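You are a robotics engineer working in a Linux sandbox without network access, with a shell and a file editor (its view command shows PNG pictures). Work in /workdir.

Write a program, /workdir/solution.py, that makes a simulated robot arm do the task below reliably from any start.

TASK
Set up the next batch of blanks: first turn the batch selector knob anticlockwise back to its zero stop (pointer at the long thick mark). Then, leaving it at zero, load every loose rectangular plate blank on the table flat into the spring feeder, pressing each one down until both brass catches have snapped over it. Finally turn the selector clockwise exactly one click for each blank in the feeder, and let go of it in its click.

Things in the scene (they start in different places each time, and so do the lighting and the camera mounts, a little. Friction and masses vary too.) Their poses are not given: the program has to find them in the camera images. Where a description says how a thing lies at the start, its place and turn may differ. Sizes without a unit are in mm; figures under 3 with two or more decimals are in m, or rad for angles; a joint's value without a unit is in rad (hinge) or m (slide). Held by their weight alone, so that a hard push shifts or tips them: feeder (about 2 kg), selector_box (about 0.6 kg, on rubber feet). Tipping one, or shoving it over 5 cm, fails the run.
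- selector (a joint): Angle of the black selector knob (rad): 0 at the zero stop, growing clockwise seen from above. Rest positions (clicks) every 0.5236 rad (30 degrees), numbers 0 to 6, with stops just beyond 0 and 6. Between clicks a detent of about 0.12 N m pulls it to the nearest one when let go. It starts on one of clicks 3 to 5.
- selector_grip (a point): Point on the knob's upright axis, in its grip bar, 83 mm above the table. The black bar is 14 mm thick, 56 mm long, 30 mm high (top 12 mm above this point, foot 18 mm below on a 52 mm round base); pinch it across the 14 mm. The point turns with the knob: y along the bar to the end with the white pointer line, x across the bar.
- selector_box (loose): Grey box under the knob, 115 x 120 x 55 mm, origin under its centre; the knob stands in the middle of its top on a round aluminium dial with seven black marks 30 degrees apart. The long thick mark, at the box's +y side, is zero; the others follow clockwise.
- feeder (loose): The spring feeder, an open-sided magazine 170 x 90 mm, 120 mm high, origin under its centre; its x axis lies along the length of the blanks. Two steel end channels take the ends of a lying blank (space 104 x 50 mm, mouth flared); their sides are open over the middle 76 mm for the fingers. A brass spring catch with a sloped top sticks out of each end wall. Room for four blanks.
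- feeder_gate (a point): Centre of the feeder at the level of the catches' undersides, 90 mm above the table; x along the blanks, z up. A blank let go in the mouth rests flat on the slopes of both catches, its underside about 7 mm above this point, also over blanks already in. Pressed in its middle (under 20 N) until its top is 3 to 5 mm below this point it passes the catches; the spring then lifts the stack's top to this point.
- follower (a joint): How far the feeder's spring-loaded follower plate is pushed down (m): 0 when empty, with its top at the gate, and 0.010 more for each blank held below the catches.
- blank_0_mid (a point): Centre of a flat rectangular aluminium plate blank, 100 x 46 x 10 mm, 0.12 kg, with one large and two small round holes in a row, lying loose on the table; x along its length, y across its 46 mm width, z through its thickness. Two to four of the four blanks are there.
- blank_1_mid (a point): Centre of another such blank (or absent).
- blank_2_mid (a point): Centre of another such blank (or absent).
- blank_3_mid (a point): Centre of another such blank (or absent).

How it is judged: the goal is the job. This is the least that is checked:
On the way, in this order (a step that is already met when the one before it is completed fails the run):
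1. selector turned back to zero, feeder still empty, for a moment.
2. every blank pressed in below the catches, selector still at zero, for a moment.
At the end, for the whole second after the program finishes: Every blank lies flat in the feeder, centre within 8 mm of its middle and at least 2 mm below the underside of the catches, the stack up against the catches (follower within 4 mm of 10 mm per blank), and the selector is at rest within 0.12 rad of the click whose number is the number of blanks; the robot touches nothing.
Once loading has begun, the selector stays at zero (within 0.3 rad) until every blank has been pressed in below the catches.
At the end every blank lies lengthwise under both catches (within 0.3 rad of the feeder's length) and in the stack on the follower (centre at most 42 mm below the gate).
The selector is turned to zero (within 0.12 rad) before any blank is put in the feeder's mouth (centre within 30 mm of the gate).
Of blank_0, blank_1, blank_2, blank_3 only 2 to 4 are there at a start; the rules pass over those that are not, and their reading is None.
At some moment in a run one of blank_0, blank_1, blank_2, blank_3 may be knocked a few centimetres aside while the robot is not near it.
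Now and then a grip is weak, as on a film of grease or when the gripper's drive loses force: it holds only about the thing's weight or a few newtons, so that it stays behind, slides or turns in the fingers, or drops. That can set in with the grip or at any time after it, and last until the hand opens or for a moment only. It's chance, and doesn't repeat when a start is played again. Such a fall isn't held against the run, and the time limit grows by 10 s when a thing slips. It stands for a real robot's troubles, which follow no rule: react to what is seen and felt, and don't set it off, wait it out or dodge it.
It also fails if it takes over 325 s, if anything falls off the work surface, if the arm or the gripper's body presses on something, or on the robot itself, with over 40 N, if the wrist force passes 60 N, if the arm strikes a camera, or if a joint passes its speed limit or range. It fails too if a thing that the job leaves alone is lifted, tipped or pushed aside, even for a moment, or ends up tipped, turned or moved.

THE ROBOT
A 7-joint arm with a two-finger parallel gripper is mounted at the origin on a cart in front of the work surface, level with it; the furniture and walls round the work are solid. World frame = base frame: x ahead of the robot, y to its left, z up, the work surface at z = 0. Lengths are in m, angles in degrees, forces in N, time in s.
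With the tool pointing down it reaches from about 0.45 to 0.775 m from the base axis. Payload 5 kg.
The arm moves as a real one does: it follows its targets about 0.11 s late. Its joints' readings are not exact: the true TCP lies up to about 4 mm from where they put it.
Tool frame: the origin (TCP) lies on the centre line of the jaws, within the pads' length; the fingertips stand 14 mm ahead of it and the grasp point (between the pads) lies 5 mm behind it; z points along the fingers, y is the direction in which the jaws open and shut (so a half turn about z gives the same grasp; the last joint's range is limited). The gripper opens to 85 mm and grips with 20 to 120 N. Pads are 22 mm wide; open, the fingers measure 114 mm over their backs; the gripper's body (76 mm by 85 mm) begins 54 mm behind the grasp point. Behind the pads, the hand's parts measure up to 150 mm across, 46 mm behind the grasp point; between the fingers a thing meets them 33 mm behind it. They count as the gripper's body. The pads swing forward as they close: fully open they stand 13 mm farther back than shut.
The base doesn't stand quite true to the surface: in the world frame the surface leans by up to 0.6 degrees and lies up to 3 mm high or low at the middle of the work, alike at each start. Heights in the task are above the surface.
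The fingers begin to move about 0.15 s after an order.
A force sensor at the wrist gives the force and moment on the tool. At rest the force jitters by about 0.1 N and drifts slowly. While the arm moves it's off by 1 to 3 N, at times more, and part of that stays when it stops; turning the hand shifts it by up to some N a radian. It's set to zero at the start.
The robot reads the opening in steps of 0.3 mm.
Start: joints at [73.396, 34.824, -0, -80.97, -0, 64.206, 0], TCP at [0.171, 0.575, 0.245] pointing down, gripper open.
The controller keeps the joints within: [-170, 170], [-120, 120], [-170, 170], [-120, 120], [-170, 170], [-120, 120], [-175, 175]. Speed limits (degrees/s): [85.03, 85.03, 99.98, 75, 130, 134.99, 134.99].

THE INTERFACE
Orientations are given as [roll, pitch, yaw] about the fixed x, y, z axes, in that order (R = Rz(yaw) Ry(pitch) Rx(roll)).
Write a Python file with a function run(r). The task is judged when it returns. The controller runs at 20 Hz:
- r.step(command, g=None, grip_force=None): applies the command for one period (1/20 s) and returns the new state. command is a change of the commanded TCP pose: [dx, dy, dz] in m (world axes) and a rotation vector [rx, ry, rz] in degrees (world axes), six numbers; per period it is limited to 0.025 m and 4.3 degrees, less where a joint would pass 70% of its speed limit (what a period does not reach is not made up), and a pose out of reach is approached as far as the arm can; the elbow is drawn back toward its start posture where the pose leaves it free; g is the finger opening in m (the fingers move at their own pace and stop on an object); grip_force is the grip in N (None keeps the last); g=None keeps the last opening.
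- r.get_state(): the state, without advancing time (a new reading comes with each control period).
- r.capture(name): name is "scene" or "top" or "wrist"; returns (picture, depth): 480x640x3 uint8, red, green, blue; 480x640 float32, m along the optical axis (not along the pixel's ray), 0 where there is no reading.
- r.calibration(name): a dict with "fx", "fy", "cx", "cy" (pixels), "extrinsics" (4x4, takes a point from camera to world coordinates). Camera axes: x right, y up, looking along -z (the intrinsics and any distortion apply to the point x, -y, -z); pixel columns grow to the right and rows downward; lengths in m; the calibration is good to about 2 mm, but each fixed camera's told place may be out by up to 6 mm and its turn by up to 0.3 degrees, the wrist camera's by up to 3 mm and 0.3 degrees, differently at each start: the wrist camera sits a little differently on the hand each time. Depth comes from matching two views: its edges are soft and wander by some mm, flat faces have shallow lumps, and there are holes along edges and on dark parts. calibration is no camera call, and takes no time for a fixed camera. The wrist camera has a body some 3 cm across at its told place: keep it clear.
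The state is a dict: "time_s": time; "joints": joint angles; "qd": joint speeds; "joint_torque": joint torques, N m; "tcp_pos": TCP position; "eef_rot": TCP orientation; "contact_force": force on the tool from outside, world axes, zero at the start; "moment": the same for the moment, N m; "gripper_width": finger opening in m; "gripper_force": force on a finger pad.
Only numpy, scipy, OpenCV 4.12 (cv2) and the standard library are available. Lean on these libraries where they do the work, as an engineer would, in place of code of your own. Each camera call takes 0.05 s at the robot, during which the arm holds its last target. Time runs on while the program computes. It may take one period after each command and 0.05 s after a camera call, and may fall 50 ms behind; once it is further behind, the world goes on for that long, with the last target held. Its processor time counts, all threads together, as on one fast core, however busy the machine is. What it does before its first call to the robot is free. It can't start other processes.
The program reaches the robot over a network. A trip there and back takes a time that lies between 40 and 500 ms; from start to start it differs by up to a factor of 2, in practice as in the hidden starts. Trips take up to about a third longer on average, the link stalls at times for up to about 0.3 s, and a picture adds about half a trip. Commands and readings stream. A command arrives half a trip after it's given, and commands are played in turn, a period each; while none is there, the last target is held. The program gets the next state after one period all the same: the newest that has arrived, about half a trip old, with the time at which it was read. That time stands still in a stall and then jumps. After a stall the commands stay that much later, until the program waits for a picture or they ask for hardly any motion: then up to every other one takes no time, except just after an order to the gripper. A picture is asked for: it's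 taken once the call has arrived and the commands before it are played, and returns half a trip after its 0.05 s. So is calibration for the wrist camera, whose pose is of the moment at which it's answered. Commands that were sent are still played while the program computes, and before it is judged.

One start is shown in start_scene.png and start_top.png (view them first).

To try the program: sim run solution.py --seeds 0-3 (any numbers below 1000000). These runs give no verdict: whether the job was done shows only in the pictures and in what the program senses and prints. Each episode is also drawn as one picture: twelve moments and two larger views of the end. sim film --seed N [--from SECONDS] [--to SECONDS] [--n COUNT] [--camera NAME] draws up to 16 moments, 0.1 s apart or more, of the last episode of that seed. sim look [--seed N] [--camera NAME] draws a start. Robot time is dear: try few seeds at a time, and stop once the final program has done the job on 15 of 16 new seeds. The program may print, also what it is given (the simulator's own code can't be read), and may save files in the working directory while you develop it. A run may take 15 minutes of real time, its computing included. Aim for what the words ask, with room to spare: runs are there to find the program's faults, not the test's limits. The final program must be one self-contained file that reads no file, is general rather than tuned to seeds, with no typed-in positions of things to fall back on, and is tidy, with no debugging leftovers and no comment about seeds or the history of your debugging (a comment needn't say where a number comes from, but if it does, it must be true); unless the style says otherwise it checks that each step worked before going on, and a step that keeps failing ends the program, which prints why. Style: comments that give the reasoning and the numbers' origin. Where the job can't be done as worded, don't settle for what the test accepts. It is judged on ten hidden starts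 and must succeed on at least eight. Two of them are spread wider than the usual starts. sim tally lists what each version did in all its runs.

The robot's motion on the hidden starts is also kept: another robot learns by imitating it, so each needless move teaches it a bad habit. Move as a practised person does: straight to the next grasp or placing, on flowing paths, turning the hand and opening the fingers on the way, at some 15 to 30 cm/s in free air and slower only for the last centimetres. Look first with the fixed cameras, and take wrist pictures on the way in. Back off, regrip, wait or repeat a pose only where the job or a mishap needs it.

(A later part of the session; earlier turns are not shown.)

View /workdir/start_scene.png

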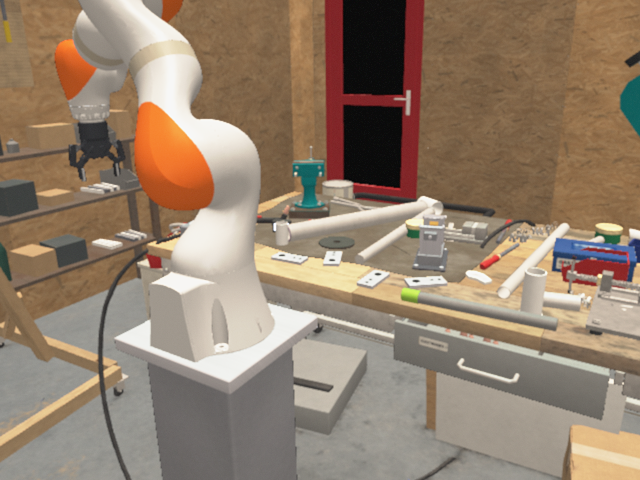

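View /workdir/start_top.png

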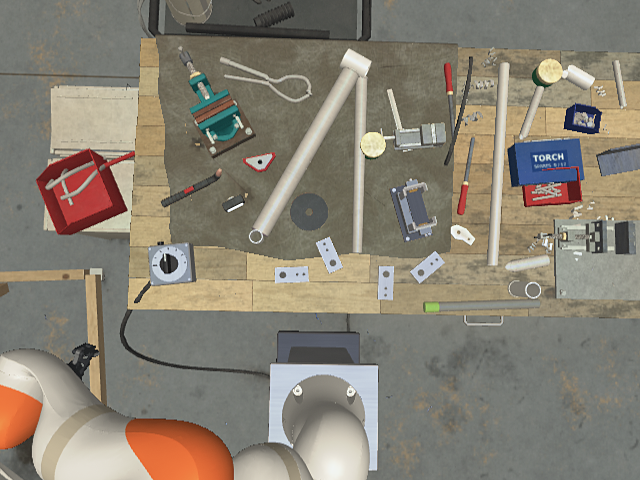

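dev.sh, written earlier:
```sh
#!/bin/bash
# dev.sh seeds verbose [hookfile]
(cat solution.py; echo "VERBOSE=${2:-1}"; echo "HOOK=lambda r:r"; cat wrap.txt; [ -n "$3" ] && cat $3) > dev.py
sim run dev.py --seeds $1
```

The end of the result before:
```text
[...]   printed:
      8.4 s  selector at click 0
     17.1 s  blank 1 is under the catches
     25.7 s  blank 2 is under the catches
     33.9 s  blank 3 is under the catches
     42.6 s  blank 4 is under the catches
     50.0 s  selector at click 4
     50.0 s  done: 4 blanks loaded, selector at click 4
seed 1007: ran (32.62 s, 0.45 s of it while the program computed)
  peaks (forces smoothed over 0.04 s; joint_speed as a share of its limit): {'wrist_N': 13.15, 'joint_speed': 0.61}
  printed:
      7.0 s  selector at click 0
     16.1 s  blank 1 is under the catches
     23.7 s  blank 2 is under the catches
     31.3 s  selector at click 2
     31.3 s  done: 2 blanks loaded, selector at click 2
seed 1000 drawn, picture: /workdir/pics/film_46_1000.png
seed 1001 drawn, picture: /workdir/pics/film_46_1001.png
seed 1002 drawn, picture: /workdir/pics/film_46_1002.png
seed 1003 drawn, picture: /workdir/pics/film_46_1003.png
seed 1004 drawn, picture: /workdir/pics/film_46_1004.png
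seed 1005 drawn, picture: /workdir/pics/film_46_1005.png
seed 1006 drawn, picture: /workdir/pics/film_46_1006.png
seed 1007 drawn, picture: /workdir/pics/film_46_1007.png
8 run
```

```bash
cd /workdir; sim run solution.py --seeds 1008-1015 | grep -v drawn; python3 -c "
import cv2,glob,numpy as np
T=[]
for s in range(1000,1016):
    im=cv2.imread(sorted(glob.glob('pics/film_*_%d.png'%s))[-1])
    a=cv2.resize(im[700:1030,130:470],(206,200));b=cv2.resize(im[675+120:675+320,600+180:600+480],(300,200));b=cv2.resize(b,(420,280));a=cv2.resize(a,(240,280-47));a=np.vstack([np.zeros((47,240,3),np.uint8),a]);cv2.putText(a,str(s),(5,35),0,1,(255,255,255),2);T.append(np.hstack([a,b]))
T+=[T[0]*0]*2
cv2.imwrite('m.png',np.vstack([np.hstack(T[i:i+3]) for i in range(0,18,3)]))"; sim film --seed 1002 --from 0 --to 9.7 --n 12 --camera wrist
```

View /workdir/m.png

```text
seed 1008: ran (50.11 s, 0.49 s of it while the program computed)
  peaks (forces smoothed over 0.04 s; joint_speed as a share of its limit): {'wrist_N': 13.18, 'joint_speed': 0.61}
  printed:
      7.9 s  selector at click 0
     16.7 s  blank 1 is under the catches
     24.2 s  blank 2 is under the catches
     32.2 s  blank 3 is under the catches
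     41.1 s  blank 4 is under the catches
     48.8 s  selector at click 4
     48.8 s  done: 4 blanks loaded, selector at click 4
seed 1009: ran (40.44 s, 0.66 s of it while the program computed)
  peaks (forces smoothed over 0.04 s; joint_speed as a share of its limit): {'wrist_N': 19.62, 'joint_speed': 0.48}
  printed:
      6.6 s  selector at click 0
     16.1 s  blank 1 is under the catches
     17.4 s  the blank lies 36 mm from where it was expected
     23.9 s  blank 2 is under the catches
     32.2 s  blank 3 is under the catches
     39.1 s  selector at click 3
     39.1 s  done: 3 blanks loaded, selector at click 3
seed 1010: ran (32.49 s, 0.56 s of it while the program computed)
  peaks (forces smoothed over 0.04 s; joint_speed as a share of its limit): {'wrist_N': 13.5, 'joint_speed': 0.62}
  printed:
      6.9 s  selector at click 0
     16.0 s  blank 1 is under the catches
     24.0 s  blank 2 is under the catches
     31.2 s  selector at click 2
     31.2 s  done: 2 blanks loaded, selector at click 2
seed 1011: ran (33.27 s, 0.4 s of it while the program computed)
  peaks (forces smoothed over 0.04 s; joint_speed as a share of its limit): {'wrist_N': 13.14, 'joint_speed': 0.55}
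  printed:
      8.0 s  selector at click 0
     16.6 s  blank 1 is under the catches
     25.1 s  blank 2 is under the catches
     31.9 s  selector at click 2
     31.9 s  done: 2 blanks loaded, selector at click 2
seed 1012: ran (33.34 s, 0.43 s of it while the program computed)
  peaks (forces smoothed over 0.04 s; joint_speed as a share of its limit): {'wrist_N': 13.37, 'joint_speed': 0.55}
  printed:
      7.8 s  selector at click 0
     16.7 s  blank 1 is under the catches
     24.8 s  blank 2 is under the catches
     32.0 s  selector at click 2
     32.0 s  done: 2 blanks loaded, selector at click 2
seed 1013: ran (51.69 s, 0.65 s of it while the program computed)
  peaks (forces smoothed over 0.04 s; joint_speed as a share of its limit): {'wrist_N': 13.6, 'joint_speed': 0.57}
  printed:
      8.0 s  selector at click 0
      9.5 s  the blank is hemmed in: sliding it clear
     27.3 s  blank 1 is under the catches
     34.9 s  blank 2 is under the catches
     43.3 s  blank 3 is under the catches
     50.4 s  selector at click 3
     50.4 s  done: 3 blanks loaded, selector at click 3
seed 1014: ran (31.61 s, 0.53 s of it while the program computed)
  peaks (forces smoothed over 0.04 s; joint_speed as a share of its limit): {'wrist_N': 13.66, 'joint_speed': 0.59}
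  printed:
      7.0 s  selector at click 0
     16.1 s  blank 1 is under the catches
     23.2 s  blank 2 is under the catches
     30.3 s  selector at click 2
     30.3 s  done: 2 blanks loaded, selector at click 2
seed 1015: ran (42.43 s, 0.47 s of it while the program computed)
  peaks (forces smoothed over 0.04 s; joint_speed as a share of its limit): {'wrist_N': 12.04, 'joint_speed': 0.62}
  printed:
      7.3 s  selector at click 0
     16.7 s  blank 1 is under the catches
     25.5 s  blank 2 is under the catches
     33.8 s  blank 3 is under the catches
     41.1 s  selector at click 3
     41.1 s  done: 3 blanks loaded, selector at click 3
8 run
picture: /workdir/pics/part_3_1002.png
```

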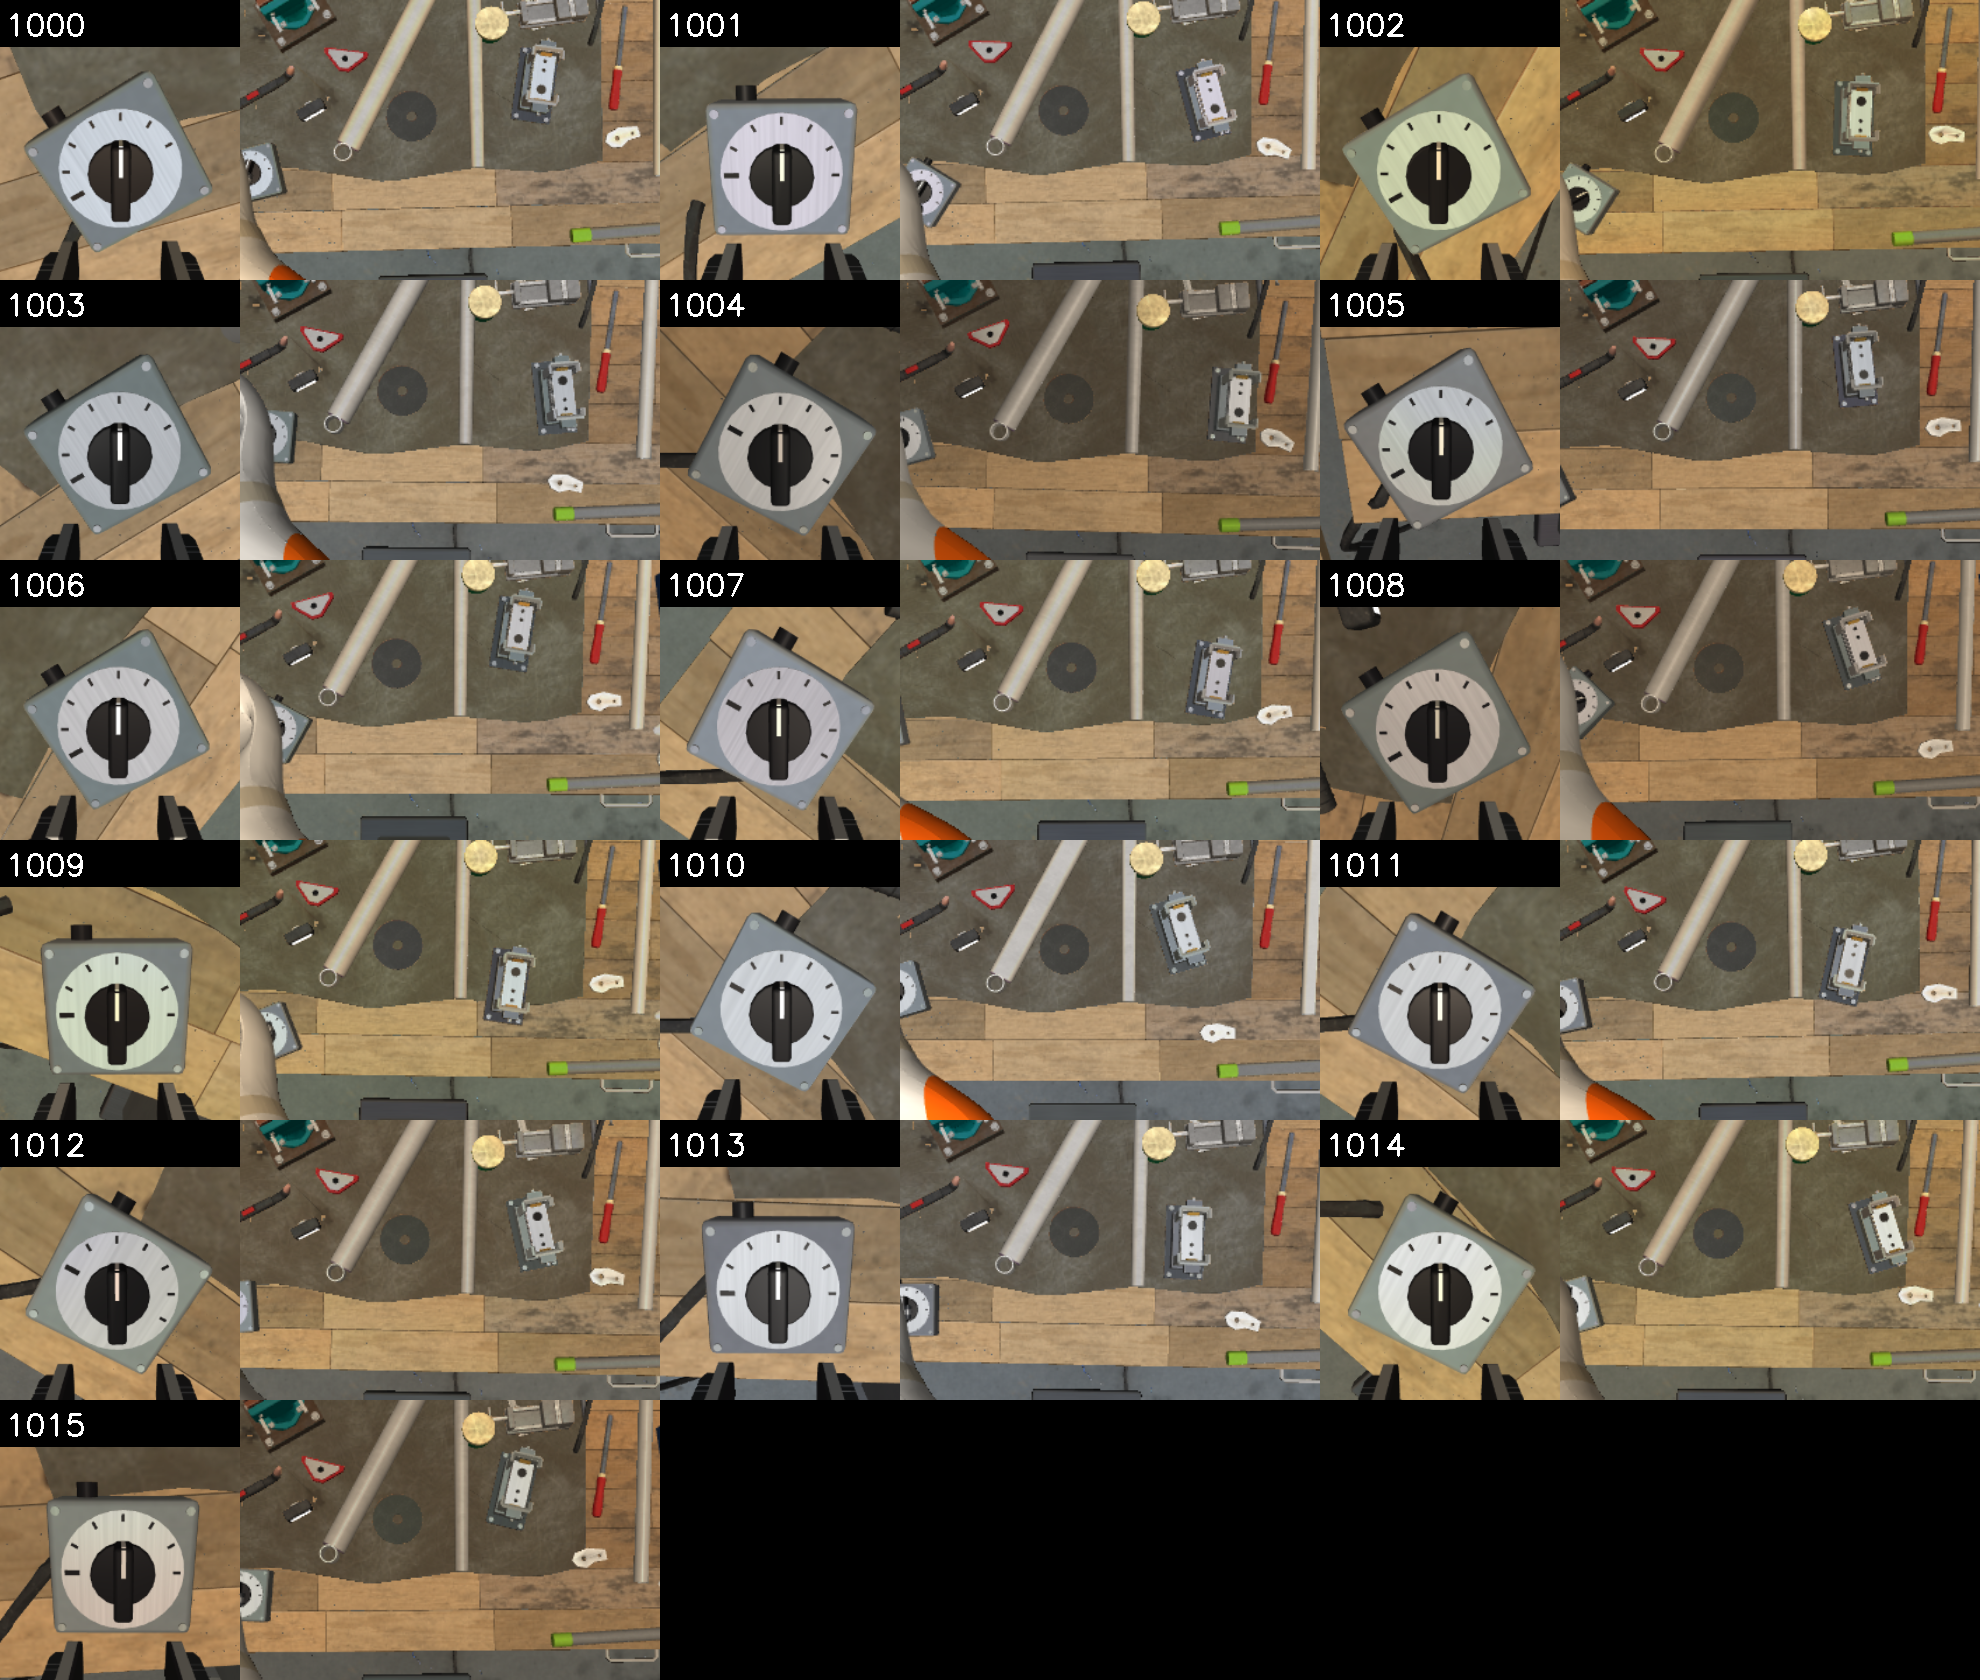

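View /workdir/pics/part_3_1002.png

```bash
cd /workdir; f=$(sim film --seed 1013 --from 8.5 --to 23 --n 12 --camera wrist | awk '{print $2}'); cp $f m2.png; sim tally | tail -3
```

View /workdir/m2.png

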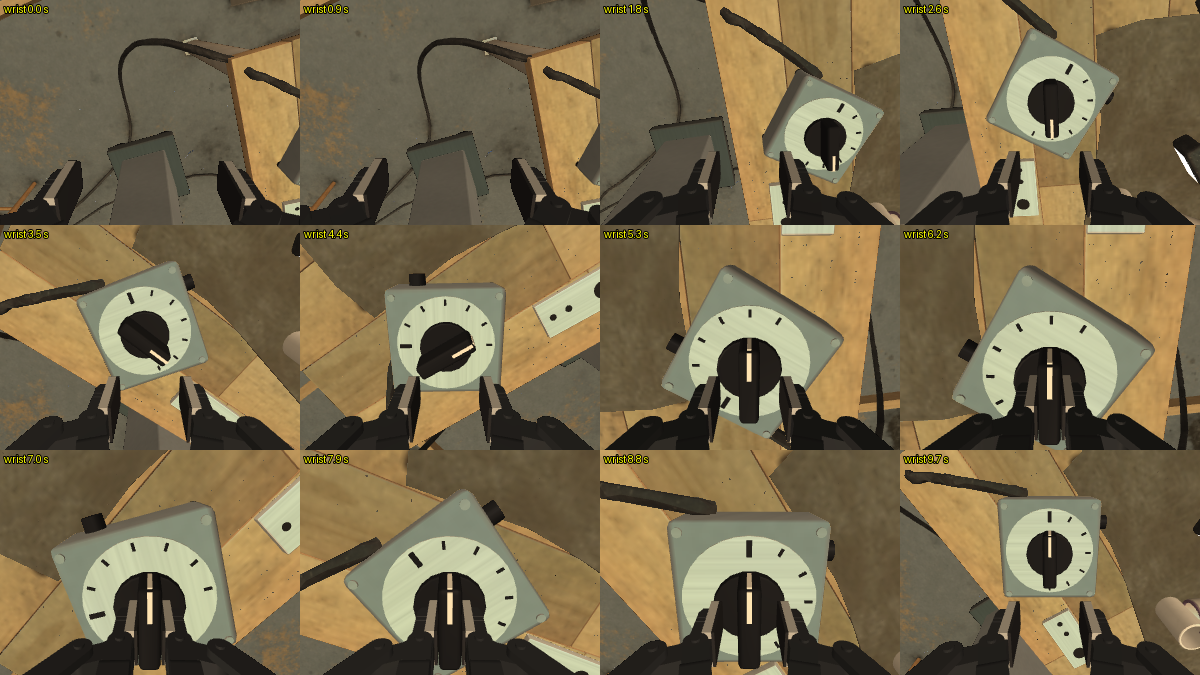

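```text
version 14, dev.py: 1 runs, on seeds 46; peak wrist force 14 N, highest fall 0 mm, largest shift of a thing to be left alone 0 mm
version 15, dev.py: 1 runs, on seeds 51; peak wrist force 13 N, highest fall 0 mm, largest shift of a thing to be left alone 0 mm
version 16, solution.py as it stands: 16 runs, on seeds 1000-1015; peak wrist force 20 N, highest fall 18 mm, largest shift of a thing to be left alone 33 mm
```

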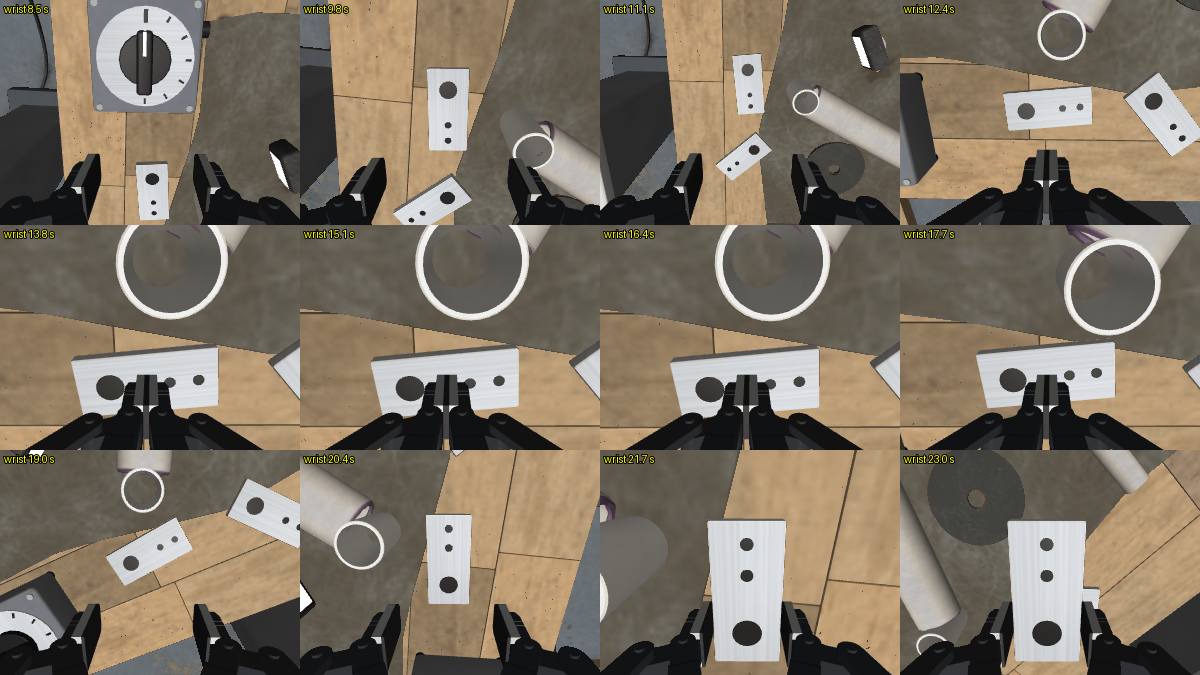

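```bash
cd /workdir; sim tally; for s in $(seq 1000 1015); do f=$(sim film --seed $s --n 2 --camera top | awk '{print $2}'); cp $f looks/se_$s.png; done; python3 -c "
import cv2;print(cv2.imread('looks/se_1000.png').shape)"; cp looks/se_1000.png m.png
```

View /workdir/m.png

```text
versions 1-4: 5 runs
version 5, dev.py: 3 runs, on seeds 0-2; peak wrist force 49 N, highest fall 0 mm, largest shift of a thing to be left alone 0 mm
version 6, dev.py: 3 runs, on seeds 1-3; peak wrist force 3 N, highest fall 0 mm, largest shift of a thing to be left alone 0 mm
version 7, dev.py: 1 runs, on seeds 0; peak wrist force 31 N, highest fall 0 mm, largest shift of a thing to be left alone 0 mm
version 8, dev.py: 4 runs, on seeds 0-3; peak wrist force 14 N, highest fall 0 mm, largest shift of a thing to be left alone 0 mm
version 9, dev.py: 8 runs, on seeds 4-11; peak wrist force 17 N, highest fall 1 mm, largest shift of a thing to be left alone 0 mm
version 10, dev.py: 4 runs, on seeds 27-28,31,37; peak wrist force 13 N, highest fall 129 mm, largest shift of a thing to be left alone 0 mm
version 11, dev.py: 4 runs, on seeds 27-28,31,37; peak wrist force 63 N, highest fall 131 mm, largest shift of a thing to be left alone 0 mm
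version 12, dev.py: 2 runs, on seeds 28,37; peak wrist force 13 N, highest fall 107 mm, largest shift of a thing to be left alone 0 mm
version 13, dev.py: 2 runs, on seeds 22-23; peak wrist force 15 N, highest fall 120 mm, largest shift of a thing to be left alone 0 mm
version 14, dev.py: 1 runs, on seeds 46; peak wrist force 14 N, highest fall 0 mm, largest shift of a thing to be left alone 0 mm
version 15, dev.py: 1 runs, on seeds 51; peak wrist force 13 N, highest fall 0 mm, largest shift of a thing to be left alone 0 mm
version 16, solution.py as it stands: 16 runs, on seeds 1000-1015; peak wrist force 20 N, highest fall 18 mm, largest shift of a thing to be left alone 33 mm
(450, 1200, 3)
```

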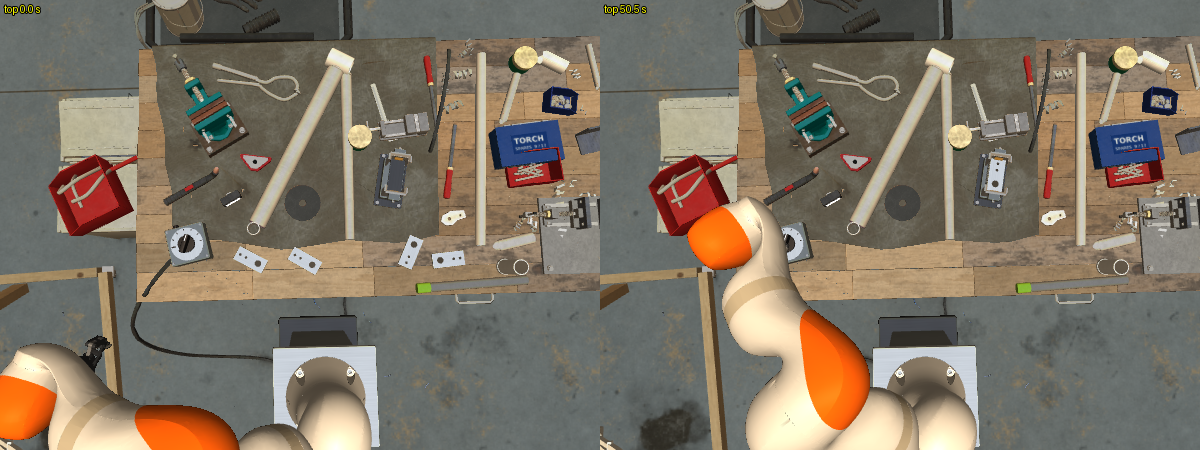

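```bash
cd /workdir; python3 -c "
import cv2,numpy as np
T=[]
for s in range(1000,1016):
    im=cv2.imread('looks/se_%d.png'%s);a,b=im[40:310,120:600],im[40:310,720:1200]
    d=np.clip(cv2.absdiff(a,b).astype(int)*3+a//4,0,255).astype(np.uint8);cv2.putText(d,str(s),(400,25),0,.8,(0,255,0),2);T.append(d)
cv2.imwrite('m.png',np.vstack([np.hstack(T[i:i+4]) for i in range(0,16,4)]))"
```

View /workdir/m.png

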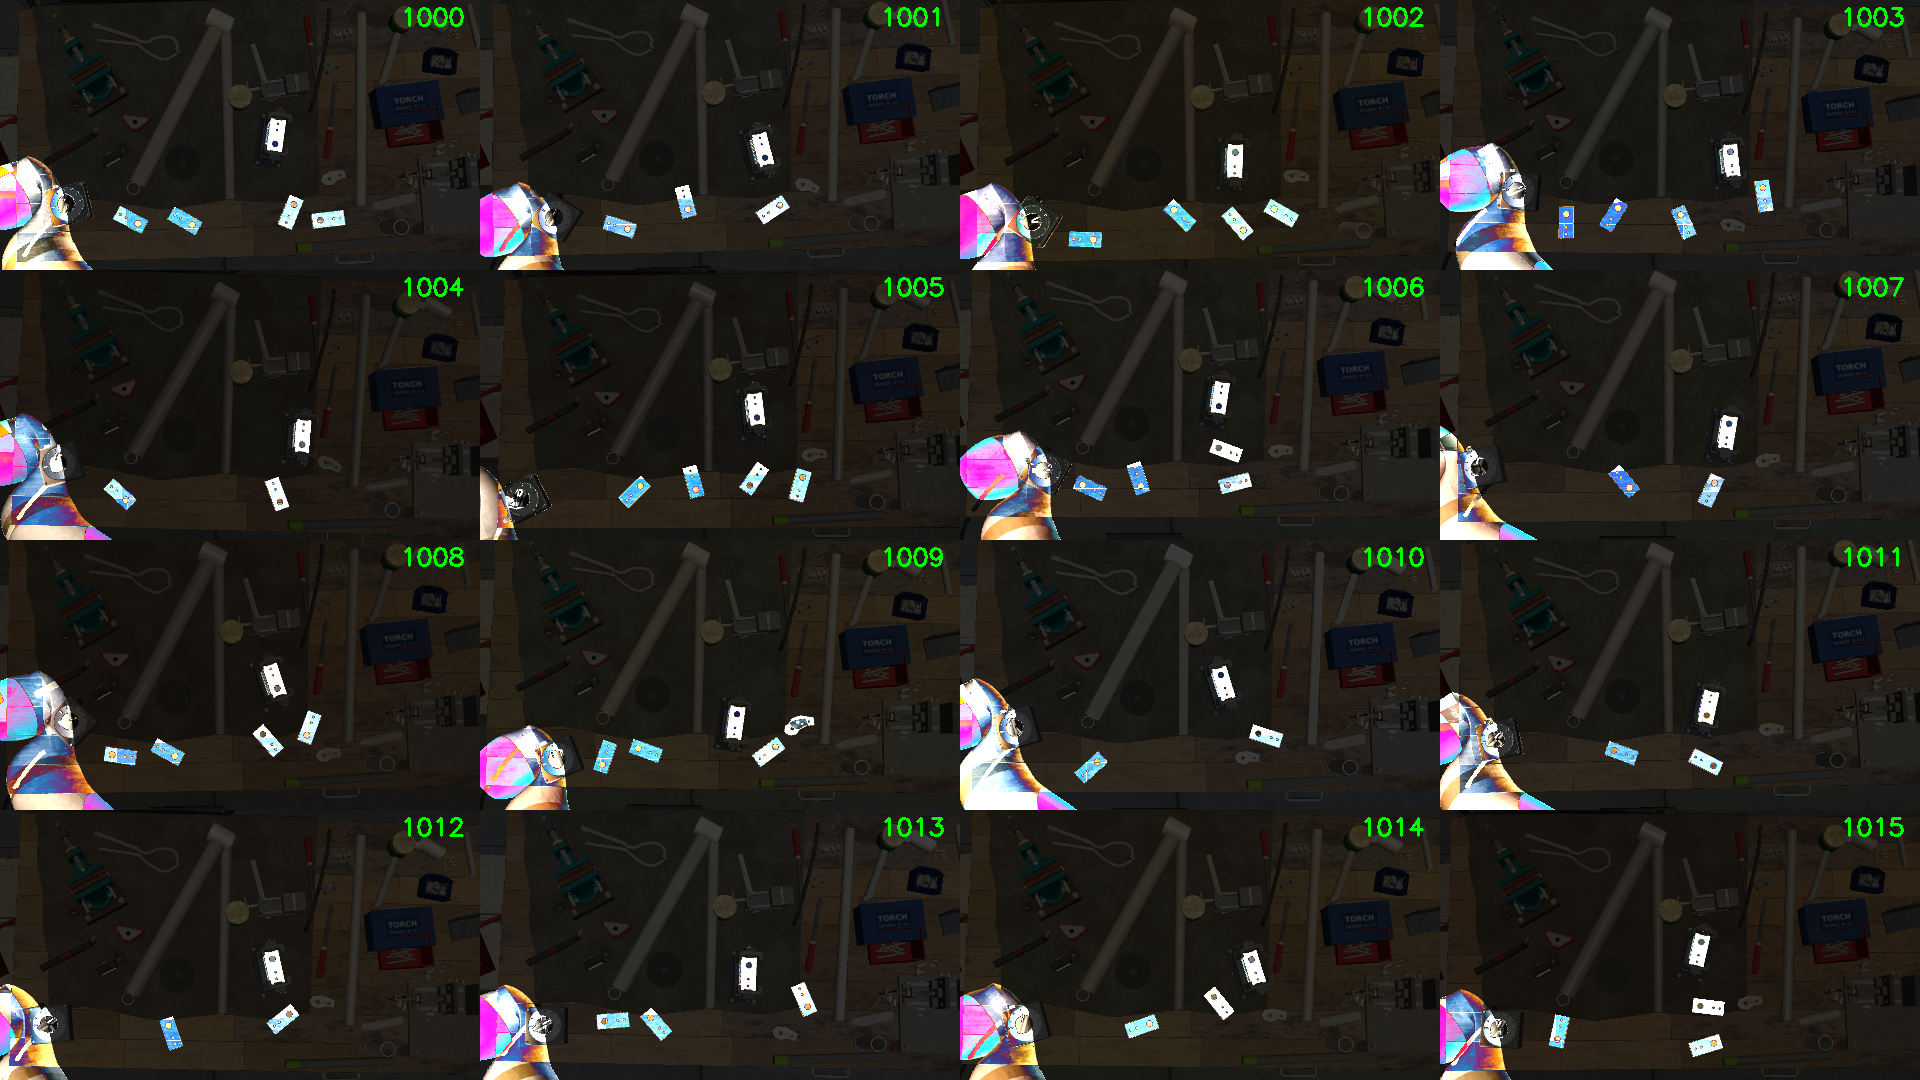

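```bash
cd /workdir; f=$(sim film --seed 1009 --from 0 --to 24 --n 16 --camera top | awk '{print $2}'); cp $f m.png; f=$(sim film --seed 1009 --from 16.5 --to 21 --n 16 --camera wrist | awk '{print $2}'); cp $f m2.png
```

View /workdir/m.png

View /workdir/m2.png

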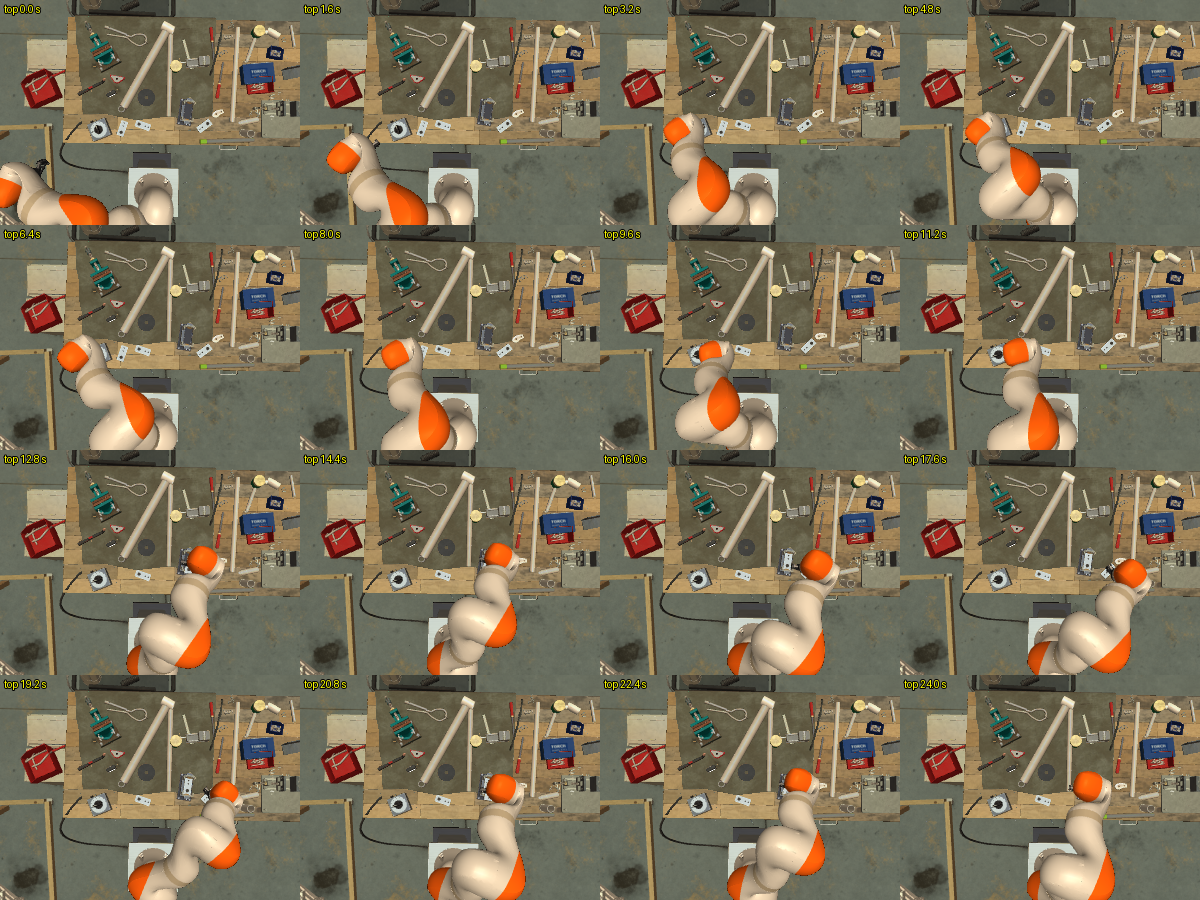

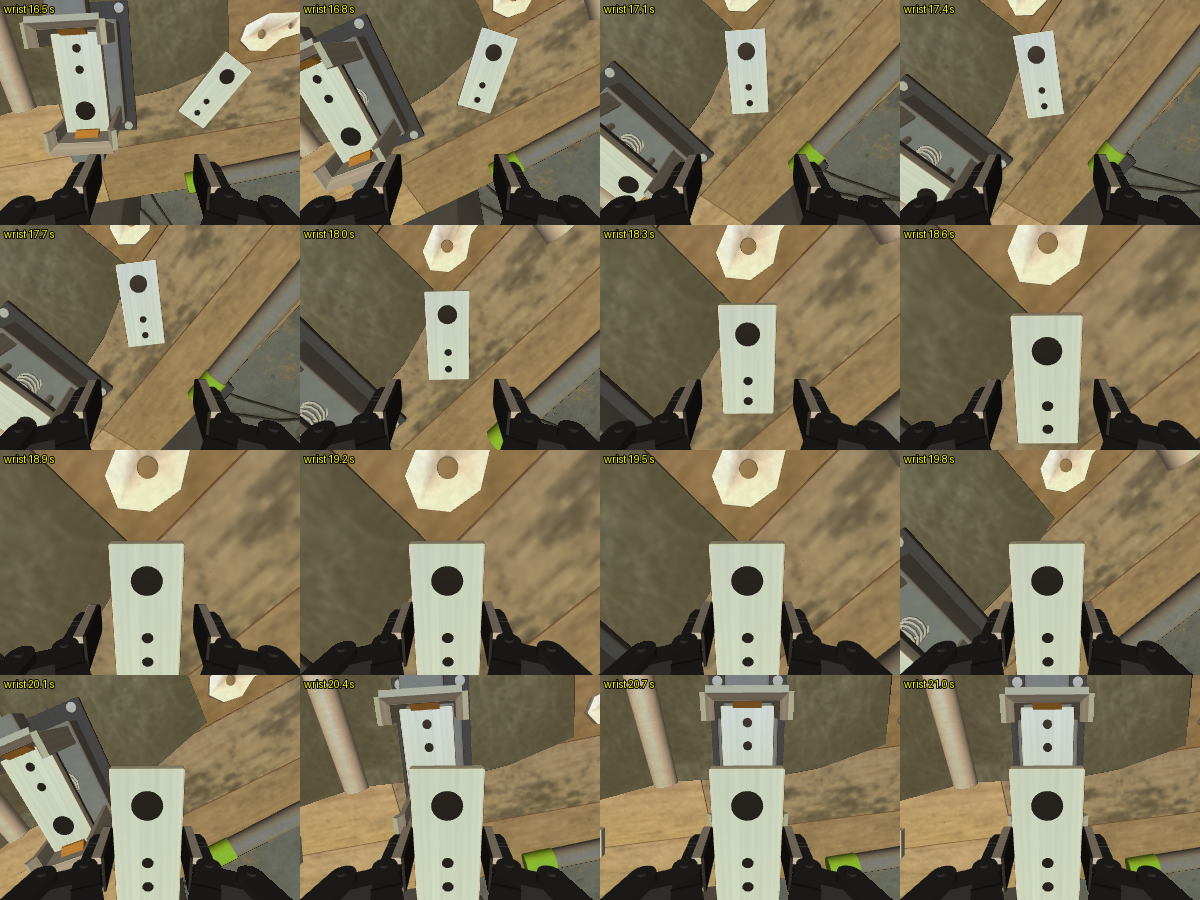

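```bash
cd /workdir; python3 - <<'E'
import subprocess,cv2,numpy as np
T=[]
for a,b in ((10,11),(12,13),(14,15),(16,40)):
    f=subprocess.check_output(f'sim film --seed 1009 --from {a} --to {b} --n 2 --camera scene',shell=True).decode().split()[1]
    im=cv2.imread(f)
    for k,t in enumerate((a,b)):
        c=cv2.resize(im[150:310,600*k+330:600*k+530],None,fx=2.4,fy=2.4,interpolation=cv2.INTER_CUBIC);cv2.putText(c,f'{t}s',(5,25),0,.9,(0,255,0),2);T.append(c)
cv2.imwrite('m.png',np.vstack([np.hstack(T[:4]),np.hstack(T[4:])]))
E
```

View /workdir/m.png

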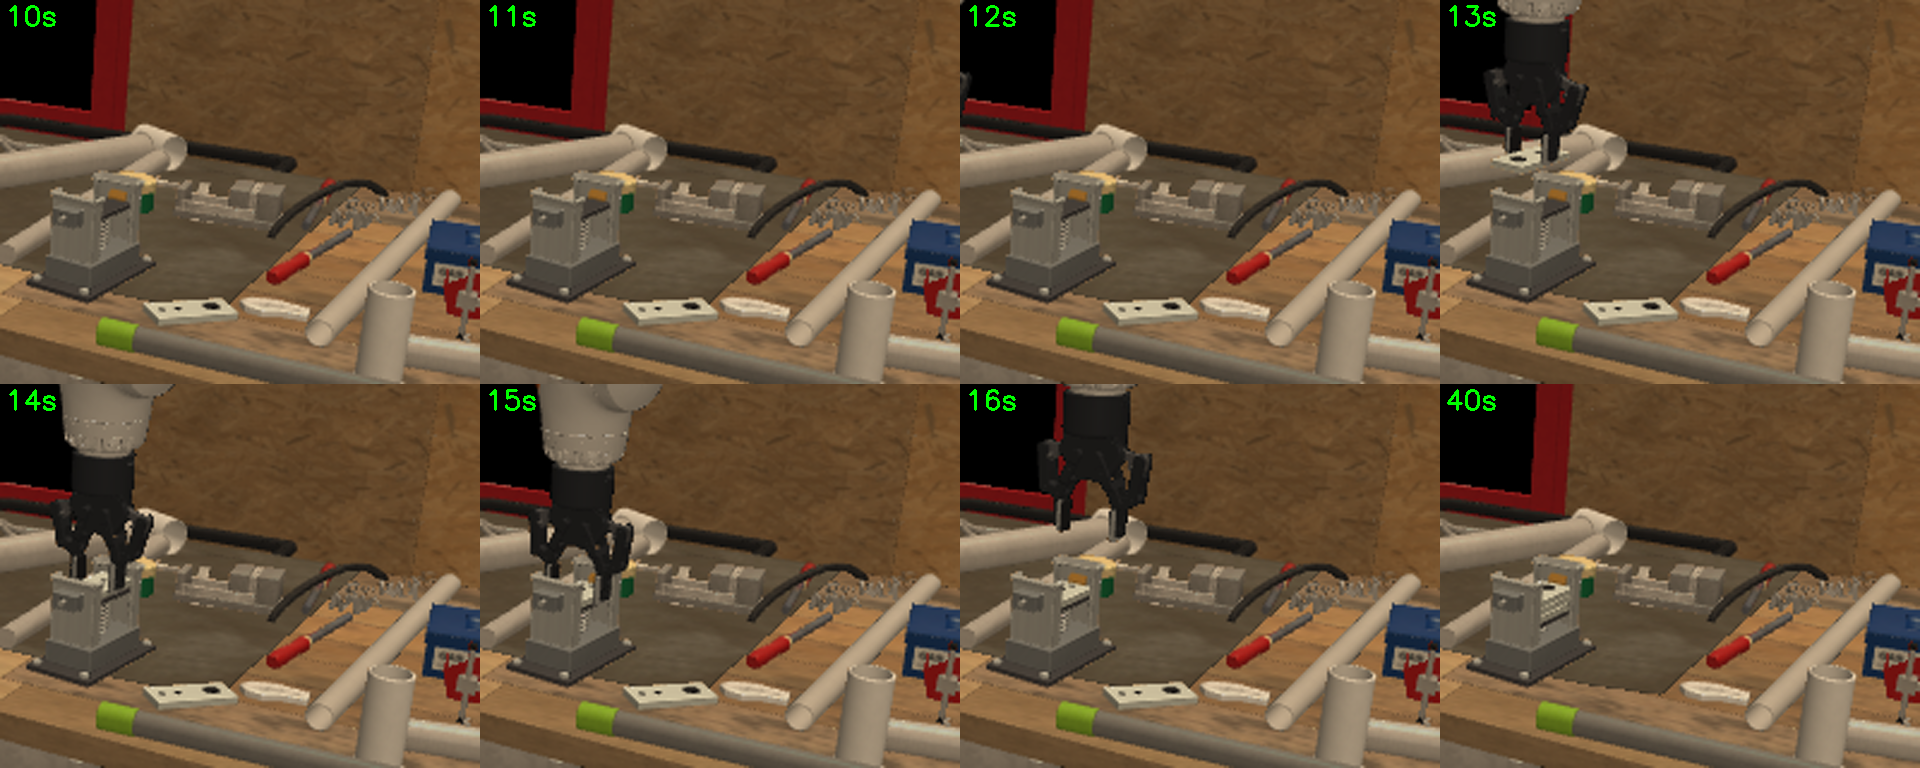

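```bash
cd /workdir; python3 - <<'E'
import subprocess,cv2,numpy as np
T=[]
for a,b in ((0,2),(4,6),(7,8),(9,10)):
    f=subprocess.check_output(f'sim film --seed 1009 --from {a} --to {b} --n 2 --camera top',shell=True).decode().split()[1]
    im=cv2.imread(f)
    for k,t in enumerate((a,b)):
        c=cv2.resize(im[170:310,600*k+120:600*k+500],None,fx=1.3,fy=1.3,interpolation=cv2.INTER_CUBIC);cv2.putText(c,f'{t}s',(5,25),0,.9,(0,255,0),2);T.append(c)
cv2.imwrite('m.png',np.hstack([np.vstack(T[:4]),np.vstack(T[4:])]))
E
mkdir -p dev && mv a?.py t?.py u.py ed.py ex1.py grab.py dev.py dev.sh *.txt looks dev/ && rm -rf data __pycache__ m2.png; ls; sim tally | tail -1
```

View /workdir/m.png

```text
dev
m.png
pics
solution.py
start_scene.png
start_top.png
version 16, solution.py as it stands: 16 runs, on seeds 1000-1015; peak wrist force 20 N, highest fall 18 mm, largest shift of a thing to be left alone 33 mm
```

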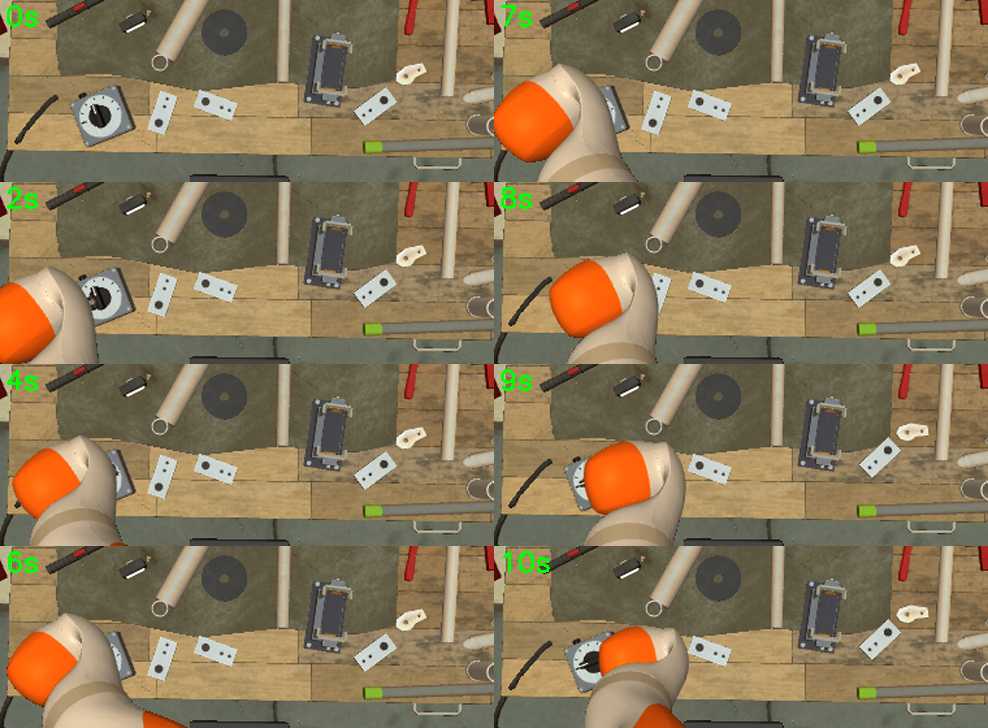

